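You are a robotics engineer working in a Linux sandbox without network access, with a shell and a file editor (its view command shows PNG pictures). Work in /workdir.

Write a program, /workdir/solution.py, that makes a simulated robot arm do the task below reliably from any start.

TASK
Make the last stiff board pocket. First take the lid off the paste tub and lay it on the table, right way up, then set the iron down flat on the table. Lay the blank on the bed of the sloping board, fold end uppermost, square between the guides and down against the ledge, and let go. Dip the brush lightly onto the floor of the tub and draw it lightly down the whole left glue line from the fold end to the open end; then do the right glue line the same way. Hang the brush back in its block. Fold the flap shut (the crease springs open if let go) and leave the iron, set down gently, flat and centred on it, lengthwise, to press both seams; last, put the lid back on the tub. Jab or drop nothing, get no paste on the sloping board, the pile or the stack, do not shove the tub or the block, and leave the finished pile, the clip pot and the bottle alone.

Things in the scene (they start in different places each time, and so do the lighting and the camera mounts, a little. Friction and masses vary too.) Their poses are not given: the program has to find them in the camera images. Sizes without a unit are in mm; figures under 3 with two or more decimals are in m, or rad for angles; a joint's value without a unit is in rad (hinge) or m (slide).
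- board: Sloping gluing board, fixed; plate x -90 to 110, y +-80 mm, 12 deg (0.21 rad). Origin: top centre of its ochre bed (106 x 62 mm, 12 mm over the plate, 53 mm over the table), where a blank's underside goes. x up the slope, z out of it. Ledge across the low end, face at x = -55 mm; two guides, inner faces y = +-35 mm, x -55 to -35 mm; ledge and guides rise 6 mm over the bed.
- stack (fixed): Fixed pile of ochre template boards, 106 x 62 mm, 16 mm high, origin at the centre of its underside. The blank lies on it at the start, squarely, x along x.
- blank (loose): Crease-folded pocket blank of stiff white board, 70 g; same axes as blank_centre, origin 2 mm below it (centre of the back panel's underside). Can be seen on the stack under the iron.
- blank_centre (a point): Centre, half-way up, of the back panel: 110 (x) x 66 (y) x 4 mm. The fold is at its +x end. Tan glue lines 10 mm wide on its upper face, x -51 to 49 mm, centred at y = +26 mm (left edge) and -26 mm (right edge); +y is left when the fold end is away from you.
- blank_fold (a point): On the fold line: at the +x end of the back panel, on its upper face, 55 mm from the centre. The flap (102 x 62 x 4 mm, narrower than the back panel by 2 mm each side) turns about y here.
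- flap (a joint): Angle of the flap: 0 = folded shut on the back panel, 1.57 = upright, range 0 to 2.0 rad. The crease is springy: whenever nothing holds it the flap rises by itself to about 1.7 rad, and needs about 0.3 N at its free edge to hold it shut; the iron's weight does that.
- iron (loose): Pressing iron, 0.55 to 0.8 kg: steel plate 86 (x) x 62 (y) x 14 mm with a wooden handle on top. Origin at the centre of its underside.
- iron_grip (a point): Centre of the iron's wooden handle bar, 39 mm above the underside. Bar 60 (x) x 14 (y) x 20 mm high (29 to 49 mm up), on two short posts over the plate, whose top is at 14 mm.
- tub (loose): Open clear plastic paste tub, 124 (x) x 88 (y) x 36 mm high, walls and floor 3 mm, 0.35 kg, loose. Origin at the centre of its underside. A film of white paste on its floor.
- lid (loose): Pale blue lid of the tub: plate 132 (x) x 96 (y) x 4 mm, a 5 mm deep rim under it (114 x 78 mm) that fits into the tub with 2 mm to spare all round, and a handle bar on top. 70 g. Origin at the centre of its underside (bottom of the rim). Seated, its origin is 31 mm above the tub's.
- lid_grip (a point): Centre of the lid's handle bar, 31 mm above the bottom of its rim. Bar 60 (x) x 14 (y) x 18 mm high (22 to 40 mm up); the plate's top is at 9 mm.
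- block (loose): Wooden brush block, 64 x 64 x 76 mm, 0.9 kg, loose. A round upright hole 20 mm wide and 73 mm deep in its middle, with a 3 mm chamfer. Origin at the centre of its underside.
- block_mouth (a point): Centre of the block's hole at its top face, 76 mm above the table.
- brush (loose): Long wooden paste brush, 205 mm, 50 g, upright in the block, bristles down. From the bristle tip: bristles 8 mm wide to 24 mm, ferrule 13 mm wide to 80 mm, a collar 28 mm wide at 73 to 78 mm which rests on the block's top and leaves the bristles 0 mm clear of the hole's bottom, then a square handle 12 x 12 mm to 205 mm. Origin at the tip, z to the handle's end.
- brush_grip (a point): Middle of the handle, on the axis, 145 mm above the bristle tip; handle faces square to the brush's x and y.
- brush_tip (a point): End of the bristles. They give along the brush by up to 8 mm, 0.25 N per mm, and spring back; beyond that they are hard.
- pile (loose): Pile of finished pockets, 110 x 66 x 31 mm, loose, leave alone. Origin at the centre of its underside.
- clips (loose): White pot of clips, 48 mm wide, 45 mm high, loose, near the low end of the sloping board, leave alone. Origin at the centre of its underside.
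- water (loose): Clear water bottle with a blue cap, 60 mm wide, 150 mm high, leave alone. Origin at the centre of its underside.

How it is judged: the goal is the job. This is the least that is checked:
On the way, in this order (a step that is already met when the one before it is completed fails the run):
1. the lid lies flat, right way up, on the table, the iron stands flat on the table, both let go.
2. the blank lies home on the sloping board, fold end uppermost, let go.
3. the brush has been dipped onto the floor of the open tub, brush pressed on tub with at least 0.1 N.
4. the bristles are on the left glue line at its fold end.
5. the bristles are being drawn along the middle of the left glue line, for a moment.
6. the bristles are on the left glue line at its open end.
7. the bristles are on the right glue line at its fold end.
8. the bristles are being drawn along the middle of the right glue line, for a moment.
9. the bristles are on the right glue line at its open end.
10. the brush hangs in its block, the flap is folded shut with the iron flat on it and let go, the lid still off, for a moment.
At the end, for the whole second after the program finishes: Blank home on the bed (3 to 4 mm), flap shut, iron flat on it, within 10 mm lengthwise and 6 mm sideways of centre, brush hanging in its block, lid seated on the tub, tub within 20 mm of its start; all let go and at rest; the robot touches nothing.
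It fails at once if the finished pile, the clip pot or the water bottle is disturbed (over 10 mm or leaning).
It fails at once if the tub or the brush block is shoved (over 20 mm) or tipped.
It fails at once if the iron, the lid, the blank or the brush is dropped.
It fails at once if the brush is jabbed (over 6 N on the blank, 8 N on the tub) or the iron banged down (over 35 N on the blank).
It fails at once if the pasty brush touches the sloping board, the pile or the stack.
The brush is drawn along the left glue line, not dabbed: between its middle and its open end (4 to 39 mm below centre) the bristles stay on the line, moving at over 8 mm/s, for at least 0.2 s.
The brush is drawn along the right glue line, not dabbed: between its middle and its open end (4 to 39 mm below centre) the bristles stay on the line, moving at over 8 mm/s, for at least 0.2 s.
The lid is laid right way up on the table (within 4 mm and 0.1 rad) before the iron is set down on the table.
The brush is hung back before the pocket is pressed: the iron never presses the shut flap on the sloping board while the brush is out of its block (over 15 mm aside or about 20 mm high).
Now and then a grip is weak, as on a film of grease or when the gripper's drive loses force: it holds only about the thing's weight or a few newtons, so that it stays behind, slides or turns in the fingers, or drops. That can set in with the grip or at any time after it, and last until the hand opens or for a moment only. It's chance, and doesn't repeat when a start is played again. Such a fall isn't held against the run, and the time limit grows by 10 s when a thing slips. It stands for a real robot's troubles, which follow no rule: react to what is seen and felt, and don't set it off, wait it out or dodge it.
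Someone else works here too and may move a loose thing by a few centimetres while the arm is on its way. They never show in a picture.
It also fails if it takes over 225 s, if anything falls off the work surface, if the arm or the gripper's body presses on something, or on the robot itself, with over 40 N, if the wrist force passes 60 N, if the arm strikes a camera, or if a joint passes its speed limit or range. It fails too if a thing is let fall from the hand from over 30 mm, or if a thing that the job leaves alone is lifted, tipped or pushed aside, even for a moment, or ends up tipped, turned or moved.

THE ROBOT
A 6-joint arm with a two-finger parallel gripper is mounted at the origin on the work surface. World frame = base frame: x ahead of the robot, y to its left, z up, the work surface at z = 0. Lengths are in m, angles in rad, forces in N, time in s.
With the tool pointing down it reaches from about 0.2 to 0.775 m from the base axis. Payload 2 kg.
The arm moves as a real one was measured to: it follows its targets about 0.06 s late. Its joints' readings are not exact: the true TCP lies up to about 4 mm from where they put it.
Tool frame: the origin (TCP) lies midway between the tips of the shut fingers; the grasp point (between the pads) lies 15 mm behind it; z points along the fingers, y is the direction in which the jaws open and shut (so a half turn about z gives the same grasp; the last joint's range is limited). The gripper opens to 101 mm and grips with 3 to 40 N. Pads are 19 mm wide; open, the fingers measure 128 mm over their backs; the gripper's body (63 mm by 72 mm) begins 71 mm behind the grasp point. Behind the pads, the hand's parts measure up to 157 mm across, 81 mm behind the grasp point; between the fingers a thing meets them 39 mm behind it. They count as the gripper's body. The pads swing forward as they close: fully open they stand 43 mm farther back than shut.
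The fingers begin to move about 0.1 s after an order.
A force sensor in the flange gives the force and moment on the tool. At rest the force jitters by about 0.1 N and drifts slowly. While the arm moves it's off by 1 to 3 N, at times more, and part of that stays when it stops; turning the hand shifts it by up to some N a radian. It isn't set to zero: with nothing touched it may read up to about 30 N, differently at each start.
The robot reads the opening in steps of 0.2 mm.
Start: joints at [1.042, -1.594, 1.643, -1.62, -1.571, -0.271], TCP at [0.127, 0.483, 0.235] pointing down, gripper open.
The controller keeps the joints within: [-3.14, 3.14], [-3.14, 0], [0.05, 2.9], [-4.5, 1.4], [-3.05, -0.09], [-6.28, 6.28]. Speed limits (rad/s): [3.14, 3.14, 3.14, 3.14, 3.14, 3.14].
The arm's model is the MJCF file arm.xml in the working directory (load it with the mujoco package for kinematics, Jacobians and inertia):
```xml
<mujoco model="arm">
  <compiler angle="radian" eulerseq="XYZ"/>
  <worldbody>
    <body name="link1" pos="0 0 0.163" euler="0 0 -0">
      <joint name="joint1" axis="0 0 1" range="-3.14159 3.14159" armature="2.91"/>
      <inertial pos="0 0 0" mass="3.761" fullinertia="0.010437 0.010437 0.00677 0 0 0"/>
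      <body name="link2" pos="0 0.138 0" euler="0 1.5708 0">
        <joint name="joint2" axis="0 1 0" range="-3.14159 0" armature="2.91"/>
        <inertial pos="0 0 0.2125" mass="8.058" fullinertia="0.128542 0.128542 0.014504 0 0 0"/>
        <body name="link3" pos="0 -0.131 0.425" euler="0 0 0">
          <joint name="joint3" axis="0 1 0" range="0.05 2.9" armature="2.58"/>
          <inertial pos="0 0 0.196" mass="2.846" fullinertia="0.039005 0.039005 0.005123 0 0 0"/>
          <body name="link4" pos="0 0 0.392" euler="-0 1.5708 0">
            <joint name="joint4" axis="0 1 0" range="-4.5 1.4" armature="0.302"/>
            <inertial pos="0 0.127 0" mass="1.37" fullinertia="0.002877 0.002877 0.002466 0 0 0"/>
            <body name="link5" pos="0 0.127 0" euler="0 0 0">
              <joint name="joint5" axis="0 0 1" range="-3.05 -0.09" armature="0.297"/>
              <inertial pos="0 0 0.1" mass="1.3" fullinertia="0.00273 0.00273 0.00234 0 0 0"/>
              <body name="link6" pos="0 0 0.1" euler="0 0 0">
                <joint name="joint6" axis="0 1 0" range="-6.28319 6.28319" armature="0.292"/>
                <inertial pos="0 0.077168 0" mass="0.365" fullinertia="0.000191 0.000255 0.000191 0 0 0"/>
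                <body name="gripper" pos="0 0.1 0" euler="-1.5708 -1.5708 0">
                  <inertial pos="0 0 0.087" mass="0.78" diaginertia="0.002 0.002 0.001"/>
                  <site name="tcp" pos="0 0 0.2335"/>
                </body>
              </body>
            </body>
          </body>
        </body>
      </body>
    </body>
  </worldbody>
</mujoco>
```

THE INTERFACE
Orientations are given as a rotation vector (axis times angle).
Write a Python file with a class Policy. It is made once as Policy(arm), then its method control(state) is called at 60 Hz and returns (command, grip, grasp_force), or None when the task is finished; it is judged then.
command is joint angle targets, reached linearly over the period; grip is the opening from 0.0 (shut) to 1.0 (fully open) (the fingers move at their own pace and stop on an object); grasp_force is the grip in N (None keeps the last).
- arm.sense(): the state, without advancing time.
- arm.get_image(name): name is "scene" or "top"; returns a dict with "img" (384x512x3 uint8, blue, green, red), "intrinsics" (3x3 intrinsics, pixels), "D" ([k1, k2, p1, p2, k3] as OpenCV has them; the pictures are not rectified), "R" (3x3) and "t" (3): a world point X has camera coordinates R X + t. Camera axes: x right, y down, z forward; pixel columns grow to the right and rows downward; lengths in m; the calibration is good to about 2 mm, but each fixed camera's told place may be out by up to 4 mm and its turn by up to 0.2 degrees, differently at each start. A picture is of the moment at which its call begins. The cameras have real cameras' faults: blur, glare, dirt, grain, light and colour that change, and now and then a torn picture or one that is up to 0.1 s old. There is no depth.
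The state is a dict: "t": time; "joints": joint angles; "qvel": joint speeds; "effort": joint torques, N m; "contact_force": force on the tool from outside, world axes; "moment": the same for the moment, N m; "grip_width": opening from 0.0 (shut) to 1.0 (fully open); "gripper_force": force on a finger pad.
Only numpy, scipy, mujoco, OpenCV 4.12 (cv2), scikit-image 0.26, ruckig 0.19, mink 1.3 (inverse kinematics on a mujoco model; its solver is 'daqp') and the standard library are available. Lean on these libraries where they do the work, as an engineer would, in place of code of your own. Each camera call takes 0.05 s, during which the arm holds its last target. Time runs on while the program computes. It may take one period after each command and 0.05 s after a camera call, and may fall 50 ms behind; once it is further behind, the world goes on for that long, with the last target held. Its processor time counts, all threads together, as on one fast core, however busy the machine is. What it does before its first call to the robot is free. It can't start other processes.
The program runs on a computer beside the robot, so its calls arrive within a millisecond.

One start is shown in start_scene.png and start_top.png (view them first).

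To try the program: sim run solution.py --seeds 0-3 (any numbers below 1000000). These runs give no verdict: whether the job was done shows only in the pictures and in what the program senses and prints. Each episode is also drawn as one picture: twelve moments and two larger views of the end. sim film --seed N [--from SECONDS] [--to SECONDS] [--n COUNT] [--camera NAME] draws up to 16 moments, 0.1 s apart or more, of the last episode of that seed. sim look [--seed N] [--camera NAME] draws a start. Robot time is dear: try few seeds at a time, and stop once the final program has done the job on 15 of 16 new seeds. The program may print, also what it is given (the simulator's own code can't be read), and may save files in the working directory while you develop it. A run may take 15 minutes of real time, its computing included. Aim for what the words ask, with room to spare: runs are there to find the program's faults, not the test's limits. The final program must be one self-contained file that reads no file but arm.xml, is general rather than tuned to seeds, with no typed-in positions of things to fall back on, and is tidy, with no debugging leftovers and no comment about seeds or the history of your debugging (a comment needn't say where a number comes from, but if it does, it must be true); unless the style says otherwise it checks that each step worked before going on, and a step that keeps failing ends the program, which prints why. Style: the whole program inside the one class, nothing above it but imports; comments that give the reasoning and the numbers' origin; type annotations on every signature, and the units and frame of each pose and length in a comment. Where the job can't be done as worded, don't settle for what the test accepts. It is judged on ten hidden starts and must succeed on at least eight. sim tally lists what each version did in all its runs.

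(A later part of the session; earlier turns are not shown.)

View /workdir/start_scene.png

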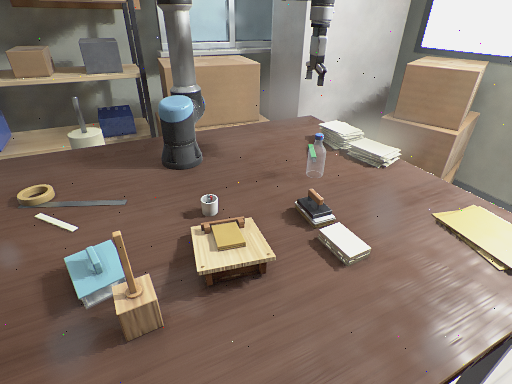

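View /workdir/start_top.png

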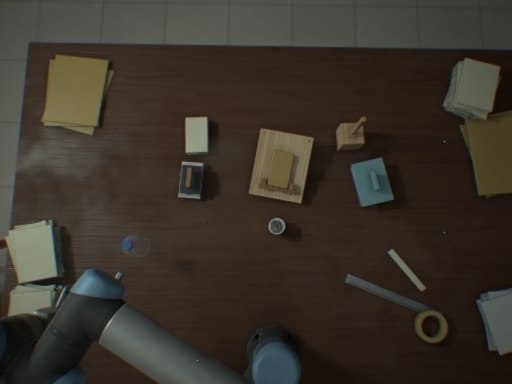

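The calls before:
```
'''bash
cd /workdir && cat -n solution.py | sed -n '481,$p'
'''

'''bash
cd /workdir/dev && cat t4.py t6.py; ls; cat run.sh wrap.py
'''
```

```text
   481	        """World pose of a thing that has left the hand unplanned, or was not where it was thought to be."""
   482	        last = self.things[name]
   483	        level = self.pose(*last[:2, 3], 0, self.yaw(last))
   484	        turns = 48 if name == "blank" else 24
   485	        # Most likely it lies flat: where it came from, where it was going, or on the table.
   486	        goal = {"blank": self.things["board"], "lid": self.things["tub"] @ self.pose(z=0.031),
   487	                "iron": self.things["board"] @ self.pose(z=0.008)}[name]
   488	        fits = [self.search(views, name, T, 0.06) for T in (self.source, goal)]
   489	        for view, other in product(views, self.things.keys() - {name, "water"}):
   490	            pieces = self.apply(self.things[other], self.edges(view, other, self.things[other], [], 0.04))
   491	            cv2.polylines(view["explained"], np.rint(self.project(view, pieces)).astype(np.int32), False, 255, 3)
   492	        fits += [self.fit(views, name, T) for T, _ in self.candidates(views, name, level, 0.17, turns)[:4]]
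   493	        # Otherwise it leans on something. Six freedoms fit anything better than three, hence the handicap.
   494	        guesses = []
   495	        for z, (pitch, roll) in product((0.015, 0.035, 0.055), ((0, 0), (0.25, 0), (-0.25, 0), (0, 0.25), (0, -0.25))):
   496	            guesses += self.candidates(views, name, level @ self.pose(z=z, pitch=pitch, roll=roll), 0.17, turns)[:1]
   497	        for T, _ in sorted(guesses, key=itemgetter(1))[-4:]:
   498	            T, score = self.fit(views, name, self.fit(views, name, T, range(6))[0], range(6))
   499	            fits.append((T, score - 0.04))
   500	        # Other things have edges too: mark down poses that are buried in one, or that have the wrong colours.
   501	        for i, (T, score) in enumerate(fits):
   502	            exposed, whole = (sum(len(self.edges(v, name, T, B, 0.02)) for v in views) for B in (self.screens(name), []))
   503	            strange = np.linalg.norm(self.tint(views, name, T) - self.tints[name], axis=-1).mean()
   504	            fits[i] = T, score - 0.5 * max(0, 0.85 - exposed / whole) - 0.25 * max(0, strange - 0.4)
   505	        T, score = max(fits, key=itemgetter(1))
   506	        if score < self.SEEN + 0.08:  # the best of so many tries has to be that much better
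   507	            raise self.Setback(f"the {name} cannot be found right way up")
   508	        return T
   509	
   510	    # ------------------------------------------------------------------ feeling and moving
   511	
   512	    def feel(self, state: dict[str, Any]) -> None:
   513	        """Update the hand's pose and the force on it.
   514	
   515	        The wrist sensor wanders by newtons, more than the brush weighs. The joint torques less the arm's own
   516	        dynamics were found good to about 0.1 N, so the force is taken from them.
   517	        """
   518	        m, d = self.model, self.data
   519	        d.qpos[:], d.qvel[:] = state["joints"], state["qvel"]
   520	        mujoco.mj_forward(m, d)
   521	        tool = np.eye(4)
   522	        tool[:3, :3], tool[:3, 3] = d.site_xmat[0].reshape(3, 3), d.site_xpos[0] - [0, 0, self.z_error]
   523	        self.actual = tool @ self.FLIP
   524	        self.width = min(state["grip_width"], 1.0) * self.STROKE
   525	        torque = d.qfrc_bias - state["effort"]
   526	        if self.state:
   527	            accel = (d.qvel - self.state["qvel"]) / max(state["t"] - self.state["t"], self.DT)
   528	            motion = np.c_[(d.qvel + self.state["qvel"]) / 2, accel]
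   529	            outside, J = np.zeros(6), np.zeros((6, 6))
   530	            mujoco.mj_mulM(m, d, outside, accel)
   531	            mujoco.mj_jacSite(m, d, J[:3], J[3:], 0)
   532	            outside += (torque + self.torque) / 2
   533	            if self.free_motion is not None:
   534	                self.free_motion.append(np.c_[motion, outside])
   535	            wrench = np.linalg.solve(J.T, outside + (self.drive * motion).sum(1))
   536	            self.force = self.force + 0.3 * (wrench[:3] - self.force)  # smoothed over about 0.05 s
   537	        else:
   538	            self.ik.update(np.array(state["joints"]))
   539	            self.hand = self.actual
   540	        self.state, self.torque = state, torque
   541	
   542	    def learn_drives(self) -> None:
   543	        """Fit each joint's damping and inertia error, which arm.xml leaves out, to the free motion so far."""
   544	        if self.free_motion is not None:
   545	            for joint, rows in enumerate(np.swapaxes(self.free_motion, 0, 1)):
   546	                X = np.c_[rows[:, :2], np.ones(len(rows))]
   547	                self.drive[joint] = np.linalg.solve(X.T @ X + 0.1 * np.eye(3), -X.T @ rows[:, 2])[:2]
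   548	            self.free_motion = None
   549	
   550	    def aim(self, hand: Array) -> None:
   551	        """Set the joint targets for a world hand pose near the present one."""
   552	        self.hand = hand
   553	        self.reach.set_target(mink.SE3.from_matrix(self.pose(z=self.z_error) @ hand @ self.FLIP))
   554	        for _ in range(2):
   555	            self.ik.integrate_inplace(mink.solve_ik(self.ik, [self.reach], self.DT, "daqp", limits=self.limits), self.DT)
   556	
   557	    def tick(self) -> Steps:
   558	        """Let one period pass, watching the grip.
   559	
   560	        A sound grip's pad force stays within 0.5 N; in every slip that was observed it jumped by 6 N or more.
   561	        """
   562	        yield
   563	        if self.held:
   564	            self.things[self.held] = self.actual @ self.in_hand
   565	            if self.pad and abs(self.state["gripper_force"] - self.pad) > 2.0:
   566	                self.pad, self.slips = self.state["gripper_force"], self.slips + 1
   567	            if self.width < self.GRIPS[self.held][0] - 0.004:
   568	                name, self.held, self.load = self.held, None, 0.0
   569	                raise self.Setback(f"the {name} slipped out of the fingers")
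   570	
   571	    def wait(self, seconds: float) -> Steps:
   572	        """Stand still; returns the mean force (world axes) over the second half of the time."""
   573	        forces = []
   574	        for _ in range(round(seconds / self.DT)):
   575	            yield from self.tick()
   576	            forces.append(self.force)
   577	        return np.mean(forces[len(forces) // 2:], axis=0)
   578	
   579	    def path(self, goal: Array, speed: float, accel: float) -> list[Array]:
   580	        """World hand poses, one a period, on a straight jerk-limited way to the goal (m/s, m/s^2)."""
   581	        start = self.hand
   582	        shift, turn = goal[:3, 3] - start[:3, 3], Rotation.from_matrix(goal[:3, :3] @ start[:3, :3].T).as_rotvec()
   583	        length = max(np.linalg.norm(shift), 0.2 * np.linalg.norm(turn), 1e-5)  # keeps turns under 1.8 rad/s
   584	        order, profile = InputParameter(1), Trajectory(1)
   585	        order.current_position, order.target_position = [0.0], [length]
   586	        order.max_velocity, order.max_acceleration, order.max_jerk = [speed], [accel], [10 * accel]
   587	        Ruckig(1).calculate(order, profile)
   588	        times = np.minimum(np.arange(self.DT, profile.duration + self.DT, self.DT), profile.duration)
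   589	        share = np.array([profile.at_time(t)[0] for t in times]) / length
   590	        poses = np.tile(start, (len(times), 1, 1))
   591	        poses[:, :3, :3] = Rotation.from_rotvec(share * turn).as_matrix() @ start[:3, :3]
   592	        poses[:, :3, 3] += share * shift
   593	        return list(poses)
   594	
   595	    def move(self, goal: Array, speed: float = 0.35, limit: float = 10.0) -> Steps:
   596	        """Move the hand straight to a world pose (m/s), stopping if something resists with `limit` (N)."""
   597	        shift = goal[:3, 3] - self.hand[:3, 3]
   598	        direction = shift / max(np.linalg.norm(shift), 1e-4)
   599	        for hand in self.path(goal, speed, 0.7 if self.held else 1.2):
   600	            self.aim(hand)
   601	            yield from self.tick()
   602	            if self.free_motion is None and -(self.force + [0, 0, self.load]) @ direction > limit:
   603	                self.aim(self.actual)
   604	                raise self.Setback("the hand met something on its way")
   605	
   606	    def creep(self, shift: Sequence[float], force: float, speed: float, zero: Array | None = None) -> Steps:
   607	        """Move by `shift` (hand frame, m) at `speed` (m/s) until something is touched; returns whether it was.
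   608	
   609	        A touch is a resistance of `force` (N) over `zero` (world axes, by default as at the start), or, with
   610	        empty fingers, any force on a pad. A hard touch was measured to peak at 2 N for each mm/s.
   611	        """
   612	        if zero is None:
   613	            zero = yield from self.wait(0.2)
   614	        direction = self.hand[:3, :3] @ shift / np.linalg.norm(shift)
   615	        for hand in self.path(self.hand @ self.pose(*shift), speed, 0.2):
   616	            self.aim(hand)
   617	            yield from self.tick()
   618	            if (zero - self.force) @ direction > force or (not self.held and self.state["gripper_force"] > 0.02):
   619	                self.aim(self.actual)  # the target runs ahead of the arm: take that lead back
   620	                return True
   621	        return False
   622	
   623	    def obstacles(self, but: str | None) -> Array:
   624	        """World points (m) filling all known things but one."""
   625	        return np.concatenate([self.lattice(box, 7) for name, T in self.things.items() if name != but
   626	                               for box in self.boxes(name, T)])
   627	
   628	    def headroom(self, hands: list[Array]) -> float:
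   629	        """Least world height of the TCP (m) at which hand and load clear all things, over these hand poses."""
   630	        moving = self.hand_boxes(max(self.opening, self.GRIPS[self.held][0] if self.held else 0))
   631	        moving += self.boxes(self.held, self.in_hand) if self.held else []
   632	        points, height = self.obstacles(self.held), 0.0
   633	        parts = [self.lattice(box, 2) for box in moving]
   634	        for hand in hands:
   635	            level = np.linalg.inv(self.pose(*hand[:2, 3], 0, self.yaw(hand)))
   636	            around = self.apply(level, points)
   637	            for corners in parts:
   638	                low, high = (f(self.apply(level @ hand, corners), axis=0) for f in (np.min, np.max))
   639	                under = np.all((around[:, :2] > low[:2] - 0.02) & (around[:, :2] < high[:2] + 0.02), axis=1)
   640	                height = max(height, around[under, 2].max(initial=0) + self.CLEARANCE[self.held] + hand[2, 3] - low[2])
   641	        return height
   642	
   643	    def travel(self, goal: Array) -> Steps:
   644	        """Go up, across and down to a world hand pose, no higher than needed, so that any fall is short."""
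   645	        height = max(self.hand[2, 3], goal[2, 3], self.headroom([self.hand] + self.path(goal, 1.0, 100.0)))
   646	        yield from self.move(self.pose(z=height - self.hand[2, 3]) @ self.hand)
   647	        self.check_grip()
   648	        yield from self.move(self.pose(z=height - goal[2, 3]) @ goal)
   649	        yield from self.move(goal)
   650	
   651	    def look(self, cameras: Sequence[str]) -> Steps:
   652	        """Take three shots with each camera; returns the views."""
   653	        yield from self.wait(0.2)  # the arm is 0.06 s late and a picture up to 0.1 s old
   654	        shots = [[self.arm.get_image(camera) for camera in cameras] for _ in range(3)]
   655	        return [self.develop(camera, list(own)) for camera, own in zip(cameras, zip(*shots))]
   656	
   657	    def clear_look(self, T: Array, radius: float = 0.07) -> Steps:
   658	        """Swing the arm until it hides nothing within `radius` (m) of the world pose T; returns both views."""
   659	        points = self.lattice((self.pose(*T[:2, 3], 0.04), np.array([radius, radius, 0.03])), 5)
   660	        arm, bearing = self.arm_boxes(), np.arctan2(self.hand[1, 3], self.hand[0, 3])
   661	        options = []
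   662	        for turn in np.arange(-2.4, 2.45, 0.1):
   663	            if abs(bearing + turn) < 1.3:  # no farther round than the start
   664	                swung = [(self.pose(yaw=turn) @ B, half) for B, half in arm]
   665	                options.append((sum(self.hidden(eye, points, swung).sum() for eye in self.eyes.values()), abs(turn), turn))
   666	        turn = min(options)[2]
   667	        if abs(turn) > 0.05:
   668	            goal = self.pose(*(self.pose(yaw=turn) @ self.hand)[:3, 3], self.yaw(self.hand))
   669	            goal[2, 3] = max(goal[2, 3], self.headroom([goal]), 0.12)  # 0.12: over the unsurveyed edge of the table
   670	            yield from self.travel(goal)
   671	        return (yield from self.look(("top", "scene")))
   672	
   673	    # ------------------------------------------------------------------ handling
   674	
   675	    def shift_thing(self, name: str, T: Array) -> None:
   676	        """Believe a thing to be at the world pose T, and with it whatever it carries or sits in."""
   677	        change = T @ np.linalg.inv(self.things[name])
   678	        partner = {"block": "brush", "lid": "tub"}.get(name)
   679	        if partner and partner != self.held and np.linalg.norm(self.offset(self.things[name], self.things[partner])) < 0.033:
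   680	            self.things[partner] = change @ self.things[partner]
   681	        self.things[name] = T
   682	
   683	    def on_table(self, name: str) -> bool:
   684	        """Whether a thing is believed to lie flat on the table, to 1 mm and 0.02 rad."""
   685	        return abs(self.things[name][2, 3]) < 0.001 and self.things[name][2, 2] > np.cos(0.02)
   686	
   687	    def approach(self, name: str, hover: Array) -> Steps:
   688	        """Bring the hand to `hover` (in the thing's frame), following the thing if someone has moved it.
   689	
   690	        From there only the scene camera sees the thing; any doubt is settled by both, with the arm aside.
   691	        """
   692	        for _ in range(self.TRIES):
   693	            yield from self.travel(self.things[name] @ hover)
   694	            T, score = self.search((yield from self.look(("scene",))), name, self.things[name])
   695	            if score > self.SEEN + 0.08 and self.gap(T, self.things[name]) < 0.009:
   696	                return
   697	            T, score = self.search((yield from self.clear_look(T)), name, self.things[name])
   698	            if score < self.SEEN:
   699	                raise self.Setback(f"the {name} is not where it was")
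   700	            if self.gap(T, self.things[name]) < 0.006:
   701	                yield from self.travel(self.things[name] @ hover)
   702	                return
< truncated lines 223-398 >
...t[View]) -> bool:
   879	        """Whether the handle stands over the block."""
   880	        block = self.things["block"]
   881	        T, score = self.fit(views, "brush", self.pose(*block[:2, 3], 0.003, self.yaw(self.things["brush"])), (0, 1))
   882	        return score > self.SEEN and np.linalg.norm(self.offset(block, T)) < 0.015
   883	
   884	    def recover(self, name: str | None) -> Steps:
   885	        """After a setback: put down what is still held, or find what has been lost."""
   886	        if self.held == "brush":
   887	            yield from self.move(self.hand @ self.pose(z=0.02), 0.1)
   888	            yield from self.hang_brush()
   889	            return
   890	        if self.held in ("lid", "iron"):
   891	            yield from self.park()
   892	            return
   893	        if self.held == "blank":
   894	            yield from self.travel(self.holding(self.source @ self.pose(z=self.CLEARANCE["blank"])))
   895	            yield from self.set_down(self.source)
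   896	            yield from self.release()
   897	        elif not self.lost:
   898	            return
   899	        if name:
   900	            self.opening = self.GRIPS[name][0] + 2 * self.SLACK
   901	        yield from self.wait(0.5)  # lets a falling thing come to rest
   902	        yield from self.move(self.pose(z=0.05) @ self.hand, 0.15)
   903	        if name == "brush":
   904	            views = yield from self.clear_look(self.things["block"])
   905	            self.things["block"] = self.search(views, "block", self.things["block"])[0]
   906	            if not self.brush_hangs(views):
   907	                raise self.Setback("the brush has fallen")
   908	            self.things["brush"] = self.pose(*self.things["block"][:2, 3], 0.003, self.yaw(self.things["brush"]))
   909	        elif name in self.things:
   910	            self.jostled |= name != "lid"
   911	            self.things[name] = self.locate_fallen((yield from self.clear_look(self.things[name], 0.13)), name)
   912	            if name != "blank" and abs(self.yaw(self.things[name])) > np.pi / 2:  # the same either way round
   913	                self.things[name] = self.things[name] @ self.pose(yaw=np.pi)
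   914	
   915	    # ------------------------------------------------------------------ the job
   916	
   917	    def calibrate(self) -> Steps:
   918	        """Find everything, feel out the board and register the cameras to it."""
   919	        if "board" in self.things:
   920	            views = yield from self.clear_look(self.things["board"], 0.35)
   921	        else:
   922	            views = yield from self.look(("top", "scene"))
   923	        self.survey(views)
   924	        sightings = {name: self.sight(views, name) for name in ("board", "lid", "block", "iron", "pile")}
   925	        self.things["brush"] = self.things["block"] @ self.pose(z=0.003)  # collar on the block: 76 - 73 mm
   926	        board, self.opening = self.things["board"], 0.0
   927	        yield from self.travel(board @ self.pose(-0.025, 0, 0.03))
   928	        self.learn_drives()
   929	        # Shut fingers touch the bed, the ledge and both guides. Each entry is a quick shift and then a slow
   930	        # one (board frame, m) that allows for 8 mm of error; the fingertips measure 19 by 27 mm.
   931	        touches = []
   932	        for quick, slow, speed in (((0, 0, -0.023), (0, 0, -0.016), 0.006), ((-0.008, 0, 0), (-0.025, 0, 0), 0.01),
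   933	                                   ((0.003, 0.01, 0), (0, 0.025, 0), 0.01), ((0, -0.037, 0), (0, -0.015, 0), 0.01)):
   934	            yield from self.move(self.hand @ self.pose(*quick), 0.1)
   935	            if not (yield from self.creep(slow, 1.5, speed)):
   936	                raise self.Setback("the board is not felt where it was seen")
   937	            touches.append(self.offset(board, self.actual))
   938	            if len(touches) == 1:
   939	                yield from self.move(self.hand @ self.pose(z=0.0025))
   940	        yield from self.move(self.hand @ self.pose(0.003, 0.005, 0.02))
   941	        bed, ledge, left, right = touches
   942	        felt = board @ self.pose(ledge[0] - 0.0095 + 0.055, (left[1] + right[1]) / 2, bed[2])
   943	        lift = felt[2, 3] - board[2, 3]  # the board's height is given, so this much is the arm's error
   944	        self.z_error += lift
   945	        self.hand, felt = self.pose(z=-lift) @ self.hand, self.pose(z=-lift) @ felt
   946	        self.things = {name: self.pose(*(felt - board)[:3, 3]) @ T for name, T in self.things.items()}
   947	        self.register(views, sightings, felt)
   948	        for name in ("lid", "block", "iron", "pile"):
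   949	            self.things[name] = self.fit(views, name, self.things[name])[0]
   950	        self.things["brush"] = self.things["block"] @ self.pose(z=0.003)
   951	        self.tints = {name: self.tint(views, name, self.things[name]) for name in ("lid", "iron")}
   952	        self.things["tub"] = self.things["lid"] @ self.pose(z=-0.031)
   953	        self.things["stack"] = self.things["iron"] @ self.pose(z=-0.024)
   954	        # The iron is only roughly centred on the stack; the blank under it lies square.
   955	        self.things["stack"] = self.fit(views, "panel", self.things["stack"] @ self.pose(z=0.016))[0] @ self.pose(z=-0.016)
   956	
   957	    def lay_aside(self, name: str) -> Steps:
   958	        """Lay the lid or the iron flat on the table, unless it lies there."""
   959	        if not self.on_table(name):
   960	            self.spots[name] = self.free_spot(name)
   961	            yield from self.pick(name)
   962	            if name == "iron":  # the flap rises under it and would snap open if the iron left sideways
   963	                yield from self.move(self.pose(z=0.095) @ self.hand, 0.1)
   964	            yield from self.park()
   965	
   966	    def blank_home(self, views: list[View], tolerance: float) -> bool:
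   967	        """Whether the blank is seen within `tolerance` (m) of its place on the bed; notes where it lies."""
   968	        board = self.things["board"]
   969	        T, score = self.locate_blank(views, board)
   970	        home = score > self.SEEN and self.gap(T, board) < tolerance
   971	        self.things["blank"] = board if home else T
   972	        return home
   973	
   974	    def lay_blank(self) -> Steps:
   975	        """Carry the blank to the bed and slide it down to the ledge."""
   976	        board = self.things["board"]
   977	        if "blank" not in self.things:
   978	            on_stack = self.things["stack"] @ self.pose(z=0.016)
   979	            views = yield from self.clear_look(on_stack)
   980	            self.things["blank"] = self.locate_blank(views, on_stack)[0]
   981	            self.tints["blank"] = self.tint(views, "blank", self.things["blank"])
   982	        yield from self.pick("blank")
   983	        landing = board @ self.pose(0.008)  # between the guides, but short of the ledge even if gripped off centre
   984	        yield from self.travel(self.holding(landing @ self.pose(z=self.CLEARANCE["blank"])))
   985	        yield from self.set_down(landing)
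   986	        yield from self.move(self.hand @ self.pose(z=0.001))
   987	        stopped = yield from self.creep((-0.022, 0, 0), 1.5, 0.008)
   988	        yield from self.creep((0, 0, -0.003), 1.0, 0.005)
   989	        yield from self.release()
   990	        # Only the ledge can have stopped it, or the guides' ends 20 mm higher, so then a rough look will do.
   991	        if not (stopped and self.blank_home((yield from self.look(("scene",))), 0.01)):
   992	            if not self.blank_home((yield from self.clear_look(board)), 0.01 if stopped else 0.003):
   993	                raise self.Setback("the blank is not home on the bed")
   994	
   995	    def paste(self) -> Steps:
   996	        """Dip the brush and draw it down each glue line in turn, then hang it up."""
   997	        if not self.lines:
   998	            return
   999	        board, room = self.things["board"], self.pose(z=self.CLEARANCE["brush"])
  1000	        # The handle is square: grip the faces that most nearly face the scene camera, which then sees a slip side on.
  1001	        dx, dy = self.eyes["scene"][:2] - self.things["brush"][:2, 3]
  1002	        quarters = round((np.arctan2(dy, dx) - self.yaw(self.things["brush"])) / (np.pi / 2))
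  1003	        self.things["brush"] = self.things["brush"] @ self.pose(yaw=(quarters + 1) * np.pi / 2)
  1004	        yield from self.pick("brush")
  1005	        self.hung = np.linalg.inv(self.things["block"]) @ self.source
  1006	        while self.lines:
  1007	            floor = self.pose(z=0.003, yaw=self.yaw(board) + np.pi / 2 - self.yaw(self.things["tub"]))  # tub frame
  1008	            yield from self.approach("tub", self.holding(floor @ room))
  1009	            yield from self.dab(self.things["tub"] @ floor)
  1010	            # The brush is square to the bed, so that its collar clears the flap, and the jaws lie along the line, so
  1011	            # that the drag cannot turn it. Going from x = 46 to -46 mm, the 8 mm bristles cover the line (49 to -51)
  1012	            # and stop 5 mm short of the ledge, which must get no paste.
  1013	            middle, start, end = (board @ self.pose(x, self.lines[0], 0.004, np.pi / 2) for x in (0, 0.046, -0.046))
  1014	            yield from self.travel(self.holding(middle @ room))
  1015	            slips = self.slips
  1016	            if (yield from self.inspect_brush(0.003)) > 0.025:
  1017	                raise self.Setback("the brush has turned far in the fingers")
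  1018	            yield from self.move(self.holding(start @ room), 0.1, 3.0)
  1019	            self.check_grip()
  1020	            if self.slips > slips:  # it has slipped since it was looked at
  1021	                continue
  1022	            zero = yield from self.wait(0.25)
  1023	            yield from self.dab(start)
  1024	            pressure = []
  1025	            for hand in self.path(self.pose(*(end - start)[:3, 3]) @ self.hand, 0.03, 0.2):
  1026	                self.aim(hand)
  1027	                yield from self.tick()
  1028	                pressure.append((self.force - zero) @ board[:3, 2])
  1029	                if np.mean(pressure[-10:]) < 0.2 or pressure[-1] > 2.2:  # off the blank, or past their 2 N of give
  1030	                    raise self.Setback("the bristles did not keep a light touch")
  1031	            yield from self.wait(0.2)
  1032	            yield from self.move(self.hand @ room, 0.15)
  1033	            if (yield from self.inspect_brush(0.004 if self.slips > slips else 0.007)):
  1034	                raise self.Setback("the brush turned during the stroke")
  1035	            self.lines.pop(0)
  1036	        yield from self.hang_brush()
  1037	
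  1038	    def press(self) -> Steps:
  1039	        """Push the flap shut with the iron and leave the iron on it."""
  1040	        board = self.things["board"]
  1041	        centred = board @ self.pose(0.002, 0, 0.008)  # between the centres of the panel and the shut flap
  1042	        if not self.on_table("iron"):  # it has fallen or been misplaced, and may have moved the blank
  1043	            if self.gap(self.things["iron"], centred) < 0.004:
  1044	                return
  1045	            yield from self.lay_aside("iron")
  1046	            if not self.blank_home((yield from self.clear_look(board)), 0.004):
  1047	                yield from self.lay_blank()
  1048	        yield from self.pick("iron")
  1049	        # The iron comes from 140 mm up the slope, behind even a flap at its stop, and passes 30 mm over the shut flap.
  1050	        over = centred @ self.pose(z=self.CLEARANCE["iron"])
  1051	        yield from self.travel(self.holding(over @ self.pose(0.14)))
  1052	        self.check_grip()
  1053	        yield from self.move(self.holding(over), 0.08, 5.0)
  1054	        height = yield from self.set_down(centred)
  1055	        yield from self.release()
  1056	        yield from self.verify("iron", centred, 0.007 if height < 0.0025 else 0.004)
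  1057	
  1058	    def close_tub(self) -> Steps:
  1059	        """Seat the lid on the tub."""
  1060	        yield from self.pick("lid")
  1061	        yield from self.approach("tub", self.holding(self.pose(z=0.031 + self.CLEARANCE["lid"])))
  1062	        if self.slips:  # its height in the fingers is what tells whether it is seated
  1063	            raise self.Setback("the lid has slipped in the fingers")
  1064	        # A rim that lands on the wall stops 5 mm high. Then try round about, in steps under the 4 mm of play.
  1065	        for x, y in sorted(product((0, -0.003, 0.003), repeat=2), key=np.linalg.norm):
  1066	            seat = self.things["tub"] @ self.pose(x, y, 0.031)
  1067	            yield from self.move(self.holding(seat @ self.pose(z=self.offset(seat, self.hand @ self.in_hand)[2])), 0.05)
  1068	            height = yield from self.lower(seat, 1.2, (0.05, 0.012, 0.005))
  1069	            if height < 0.0025:
  1070	                yield from self.release()
  1071	                yield from self.verify("lid", seat, 0.007)
  1072	                return
  1073	            yield from self.move(self.hand @ self.pose(z=0.002))
  1074	            if height > 0.008:  # more than the rim explains: the lid has shifted in the fingers
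  1075	                break
  1076	        raise self.Setback("the lid does not drop into the tub")
  1077	
  1078	    def job(self) -> Steps:
  1079	        """Do the steps in order; each is checked, and tried again after putting things right."""
  1080	        for what, name, step in (("find the things", None, self.calibrate),
  1081	                                 ("lay the lid aside", "lid", partial(self.lay_aside, "lid")),
  1082	                                 ("set the iron aside", "iron", partial(self.lay_aside, "iron")),
  1083	                                 ("lay the blank on the bed", "blank", self.lay_blank),
  1084	                                 ("paste both lines", "brush", self.paste),
  1085	                                 ("fold and press", "iron", self.press),
  1086	                                 ("put the lid back", "lid", self.close_tub)):
  1087	            for attempt in range(self.TRIES):
  1088	                try:
  1089	                    if attempt:
  1090	                        self.mending = True
  1091	                        yield from self.recover(name)
  1092	                    self.mending, self.lost = False, True
  1093	                    yield from step()
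  1094	                    self.say(f"done: {what}")
  1095	                    break
  1096	                except self.Setback as why:
  1097	                    self.say(f"could not {what}: {why}")
  1098	            else:
  1099	                self.say(f"giving up: could not {what} in {self.TRIES} tries")
  1100	                return
```

```text
from ov import *
import time,glob
np.set_printoptions(suppress=True,precision=2)
def show(A,B):
    D=np.linalg.inv(A)@B; return f"{(D[:3,3]*1e3).round(1)} {Rotation.from_matrix(D[:3,:3]).as_rotvec(degrees=True).round(1)}"
if __name__=='__main__':
  for s in (3,5):
    L,K,S=load(s);p=mk()
    for i in range(len(K)//2):
        V=views(p,K,i); t=K[2*i]['t']
        if not 26<t<125 or (i%3 and not 42<t<43.5): continue
        A=p.search(V[1:],'tub',p.things['tub']);B=p.search(V,'tub',p.things['tub'])
        print(s,round(t,1),'tub',show(p.things['tub'],A[0]),round(A[1],2),'| both',show(p.things['tub'],B[0]),round(B[1],2))
        if p.held=='brush':
            T=p.things['brush'];pads=p.actual@p.pose(z=.015);A=p.fit(V[1:],'brush',T,(0,4),pads)
            print('      brush',show(T,A[0]),round(A[1],2),round(p.fit(V[1:],'brush',T,())[1],2),[round(p.fit(V[1:],'brush',T@p.pose(x),())[1],2) for x in (-.01,-.005,.005,.01)])
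        elif t>50: print('      hangs',p.brush_hangs(V[1:]),round(p.fit(V[1:],'brush',p.things['brush'],(0,1))[1],2))
        if 42<t<43.5:
            T=p.things['stack']@p.pose(z=.016);A=p.locate_blank(V,T);print('   BLANK',show(T,A[0]),A[1],p.flap);p.things['blank']=A[0]
            for n in ('lid','iron','blank'):
                T=p.things[n];p.source=p.things['stack']@p.pose(z=.024) if n=='iron' else p.things['board'];p.things[n]=p.pose(.04,-.05,.08)@T;t0=time.time()
                print('   FALLEN',n,show(T,p.locate_fallen(V,n)),round(time.time()-t0,1));p.things[n]=T
from t4 import *
for f in sorted(glob.glob('starts/*.pkl')):
    p=mk(); d=pickle.load(open(f,'rb')); p.feel(d['s'])
    V=[p.develop(c,d[c][:3]) for c in ('top','scene')]; p.survey(V)
    p.register(V,{n:p.sight(V,n) for n in ("board", "lid", "block", "iron", "pile")},None)
    for n in ('lid','block','iron'): p.things[n]=p.fit(V,n,p.things[n])[0]
    B=p.things['block']; R=[p.fit(V,'brush',B@p.pose(z=.003,yaw=a),(0,1)) for a in np.arange(6)*np.pi/12]
    p.things['tub']=p.things['lid']@p.pose(z=-.031)
    print(f[-7:-4],(R[0][0]-B)[:2,3]*1e3,np.array([r[1] for r in R]),'water',p.things['water'][:2,3],'spots',p.free_spot('lid')[:2,3],p.free_spot('iron')[:2,3],'clut',p.clutter.max().round(4),p.clutter[60,30].round(4),show(p.things['iron'],p.fit(V,'panel',p.things['iron']@p.pose(z=-.008))[0]))
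a.png
all.log
b.png
base.py
c.png
c1.png
c2.png
dev.py
exp1.pkl
exp1.py
grab.log
grab.py
inj.sh
inject.py
k1.txt
k2.txt
last.log
lg.py
logs
mkplan.py
ov.py
p_head.py
p_job.py
p_vis.py
plans.json
plot.py
r1.txt
r2.txt
r3.txt
r4.txt
run.sh
run2.sh
sd.sh
sm.sh
starts
t1.py
t10.py
t2.py
t3.py
t4.py
t5.py
t6.py
t7.py
t8.py
t9.py
tmp.py
vis.py
wrap.bak
wrap.py
#!/bin/bash
cd /workdir
cat ${SRC:-solution.py} dev/wrap.py > dev/dev.py
sim run dev/dev.py --seeds $1 > dev/last.log 2>&1
python3 - <<'P'
import re,os
t=open('dev/last.log').read()
for s,k in re.findall(r'seed (\d+): (?:(?!\nseed ).)*?LOG (\d+)',t,re.S):
    for e in ('pkl','part'):
        if os.path.exists(f'dev/logs/s{s}.{e}'): os.remove(f'dev/logs/s{s}.{e}')
        if os.path.exists(f'dev/logs/{k}.{e}'): os.rename(f'dev/logs/{k}.{e}',f'dev/logs/s{s}.{e}')
P
cat dev/last.log >> dev/all.log; cat dev/last.log

import pickle as _pk, time as _time, traceback as _tb
_Base = Policy
class Policy(_Base):
    def __init__(self, arm):
        super().__init__(arm); self._log=[]; self._looks=[]; self._tag=''; self._said=[]; self._id='%d'%(_time.time()*1000); self._n=0
        print('LOG',self._id)
    def say(self, text):
        super().say(text); self._tag=text.strip(' .')[:14]; self._said.append((self.state['t'],text.strip(' .')))
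    def develop(self, camera, shots):
        v=super().develop(camera, shots)
        d=dict(shots[0]); d['img']=np.median([s['img'] for s in shots],axis=0).astype(np.uint8)
        self._looks.append(dict(t=self.state['t'],camera=camera,shot=d,arm=v['arm'],things={k:T.copy() for k,T in self.things.items()},fix=dict(self.camera_fix),held=self.held,flap=self.flap,actual=self.actual.copy(),tag=self._tag))
        return v
    def _show(self,A,B):
        D=np.linalg.inv(A)@B; return f"{(D[:3,3]*1e3).round(1)} {Rotation.from_matrix(D[:3,:3]).as_rotvec(degrees=True).round(1)}"
    def _note(self,t): self.say('    . '+t)
    def search(self,views,name,T,radius=.07,turns=9):
        r=super().search(views,name,T,radius,turns)
        if radius>.02: self._note(f'search{len(views)} {name} {self._show(T,r[0])} {r[1]:.2f}')
        return r
    def fit(self,views,name,T,free=(0,1,3),pivot=None):
        r=super().fit(views,name,T,free,pivot)
        import sys
        who=sys._getframe(1).f_code.co_name
        if who in ('verify','brush_hangs','locate_blank','inspect_brush') and free: self._note(f'{who} {name} {self._show(self.things[name] if who=="inspect_brush" else T,r[0])} {r[1]:.2f} flap {self.flap:.2f}')
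        return r
    def shift_thing(self,name,T):
        self._note(f'shift {name} {self._show(self.things[name],T)}'); super().shift_thing(name,T)
    def lower(self,T,*a):
        h=yield from super().lower(T,*a); self._note(f'lower {self.held} {h*1e3:.1f} load {self.load:.2f} slips {self.slips}'); return h
    def release(self):
        if self.held=='blank': self._note('ledge '+self._show(self.things['board'],self.things['blank']))
        yield from super().release()
    def _save(self):
        print('wall',round(_time.time()-int(self._id)/1000),'in control',round(self._w),'looks',len(self._looks))
        _pk.dump((self._log,self._looks,self._said),open('/workdir/dev/logs/%s.pkl'%self._id,'wb'))
    def control(self, state):
        t0=_time.time()
        try: out=super().control(state)
        except Exception:
            print(_tb.format_exc()); out=None
        self._log.append((state['t'],*self.force,*state['contact_force'],*state['moment'],self.width,state['gripper_force'],*self.actual[:3,3],*self.hand[:3,3]))
        self._w=getattr(self,'_w',0)+_time.time()-t0
        if out is None: self._save()
        elif len(self._looks)>getattr(self,'_saved',0):
            with open('/workdir/dev/logs/%s.part'%self._id,'ab') as f: _pk.dump((self._log[getattr(self,'_sl',0):],self._looks[getattr(self,'_saved',0):]),f)
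            self._saved=len(self._looks); self._sl=len(self._log)
        return out
```

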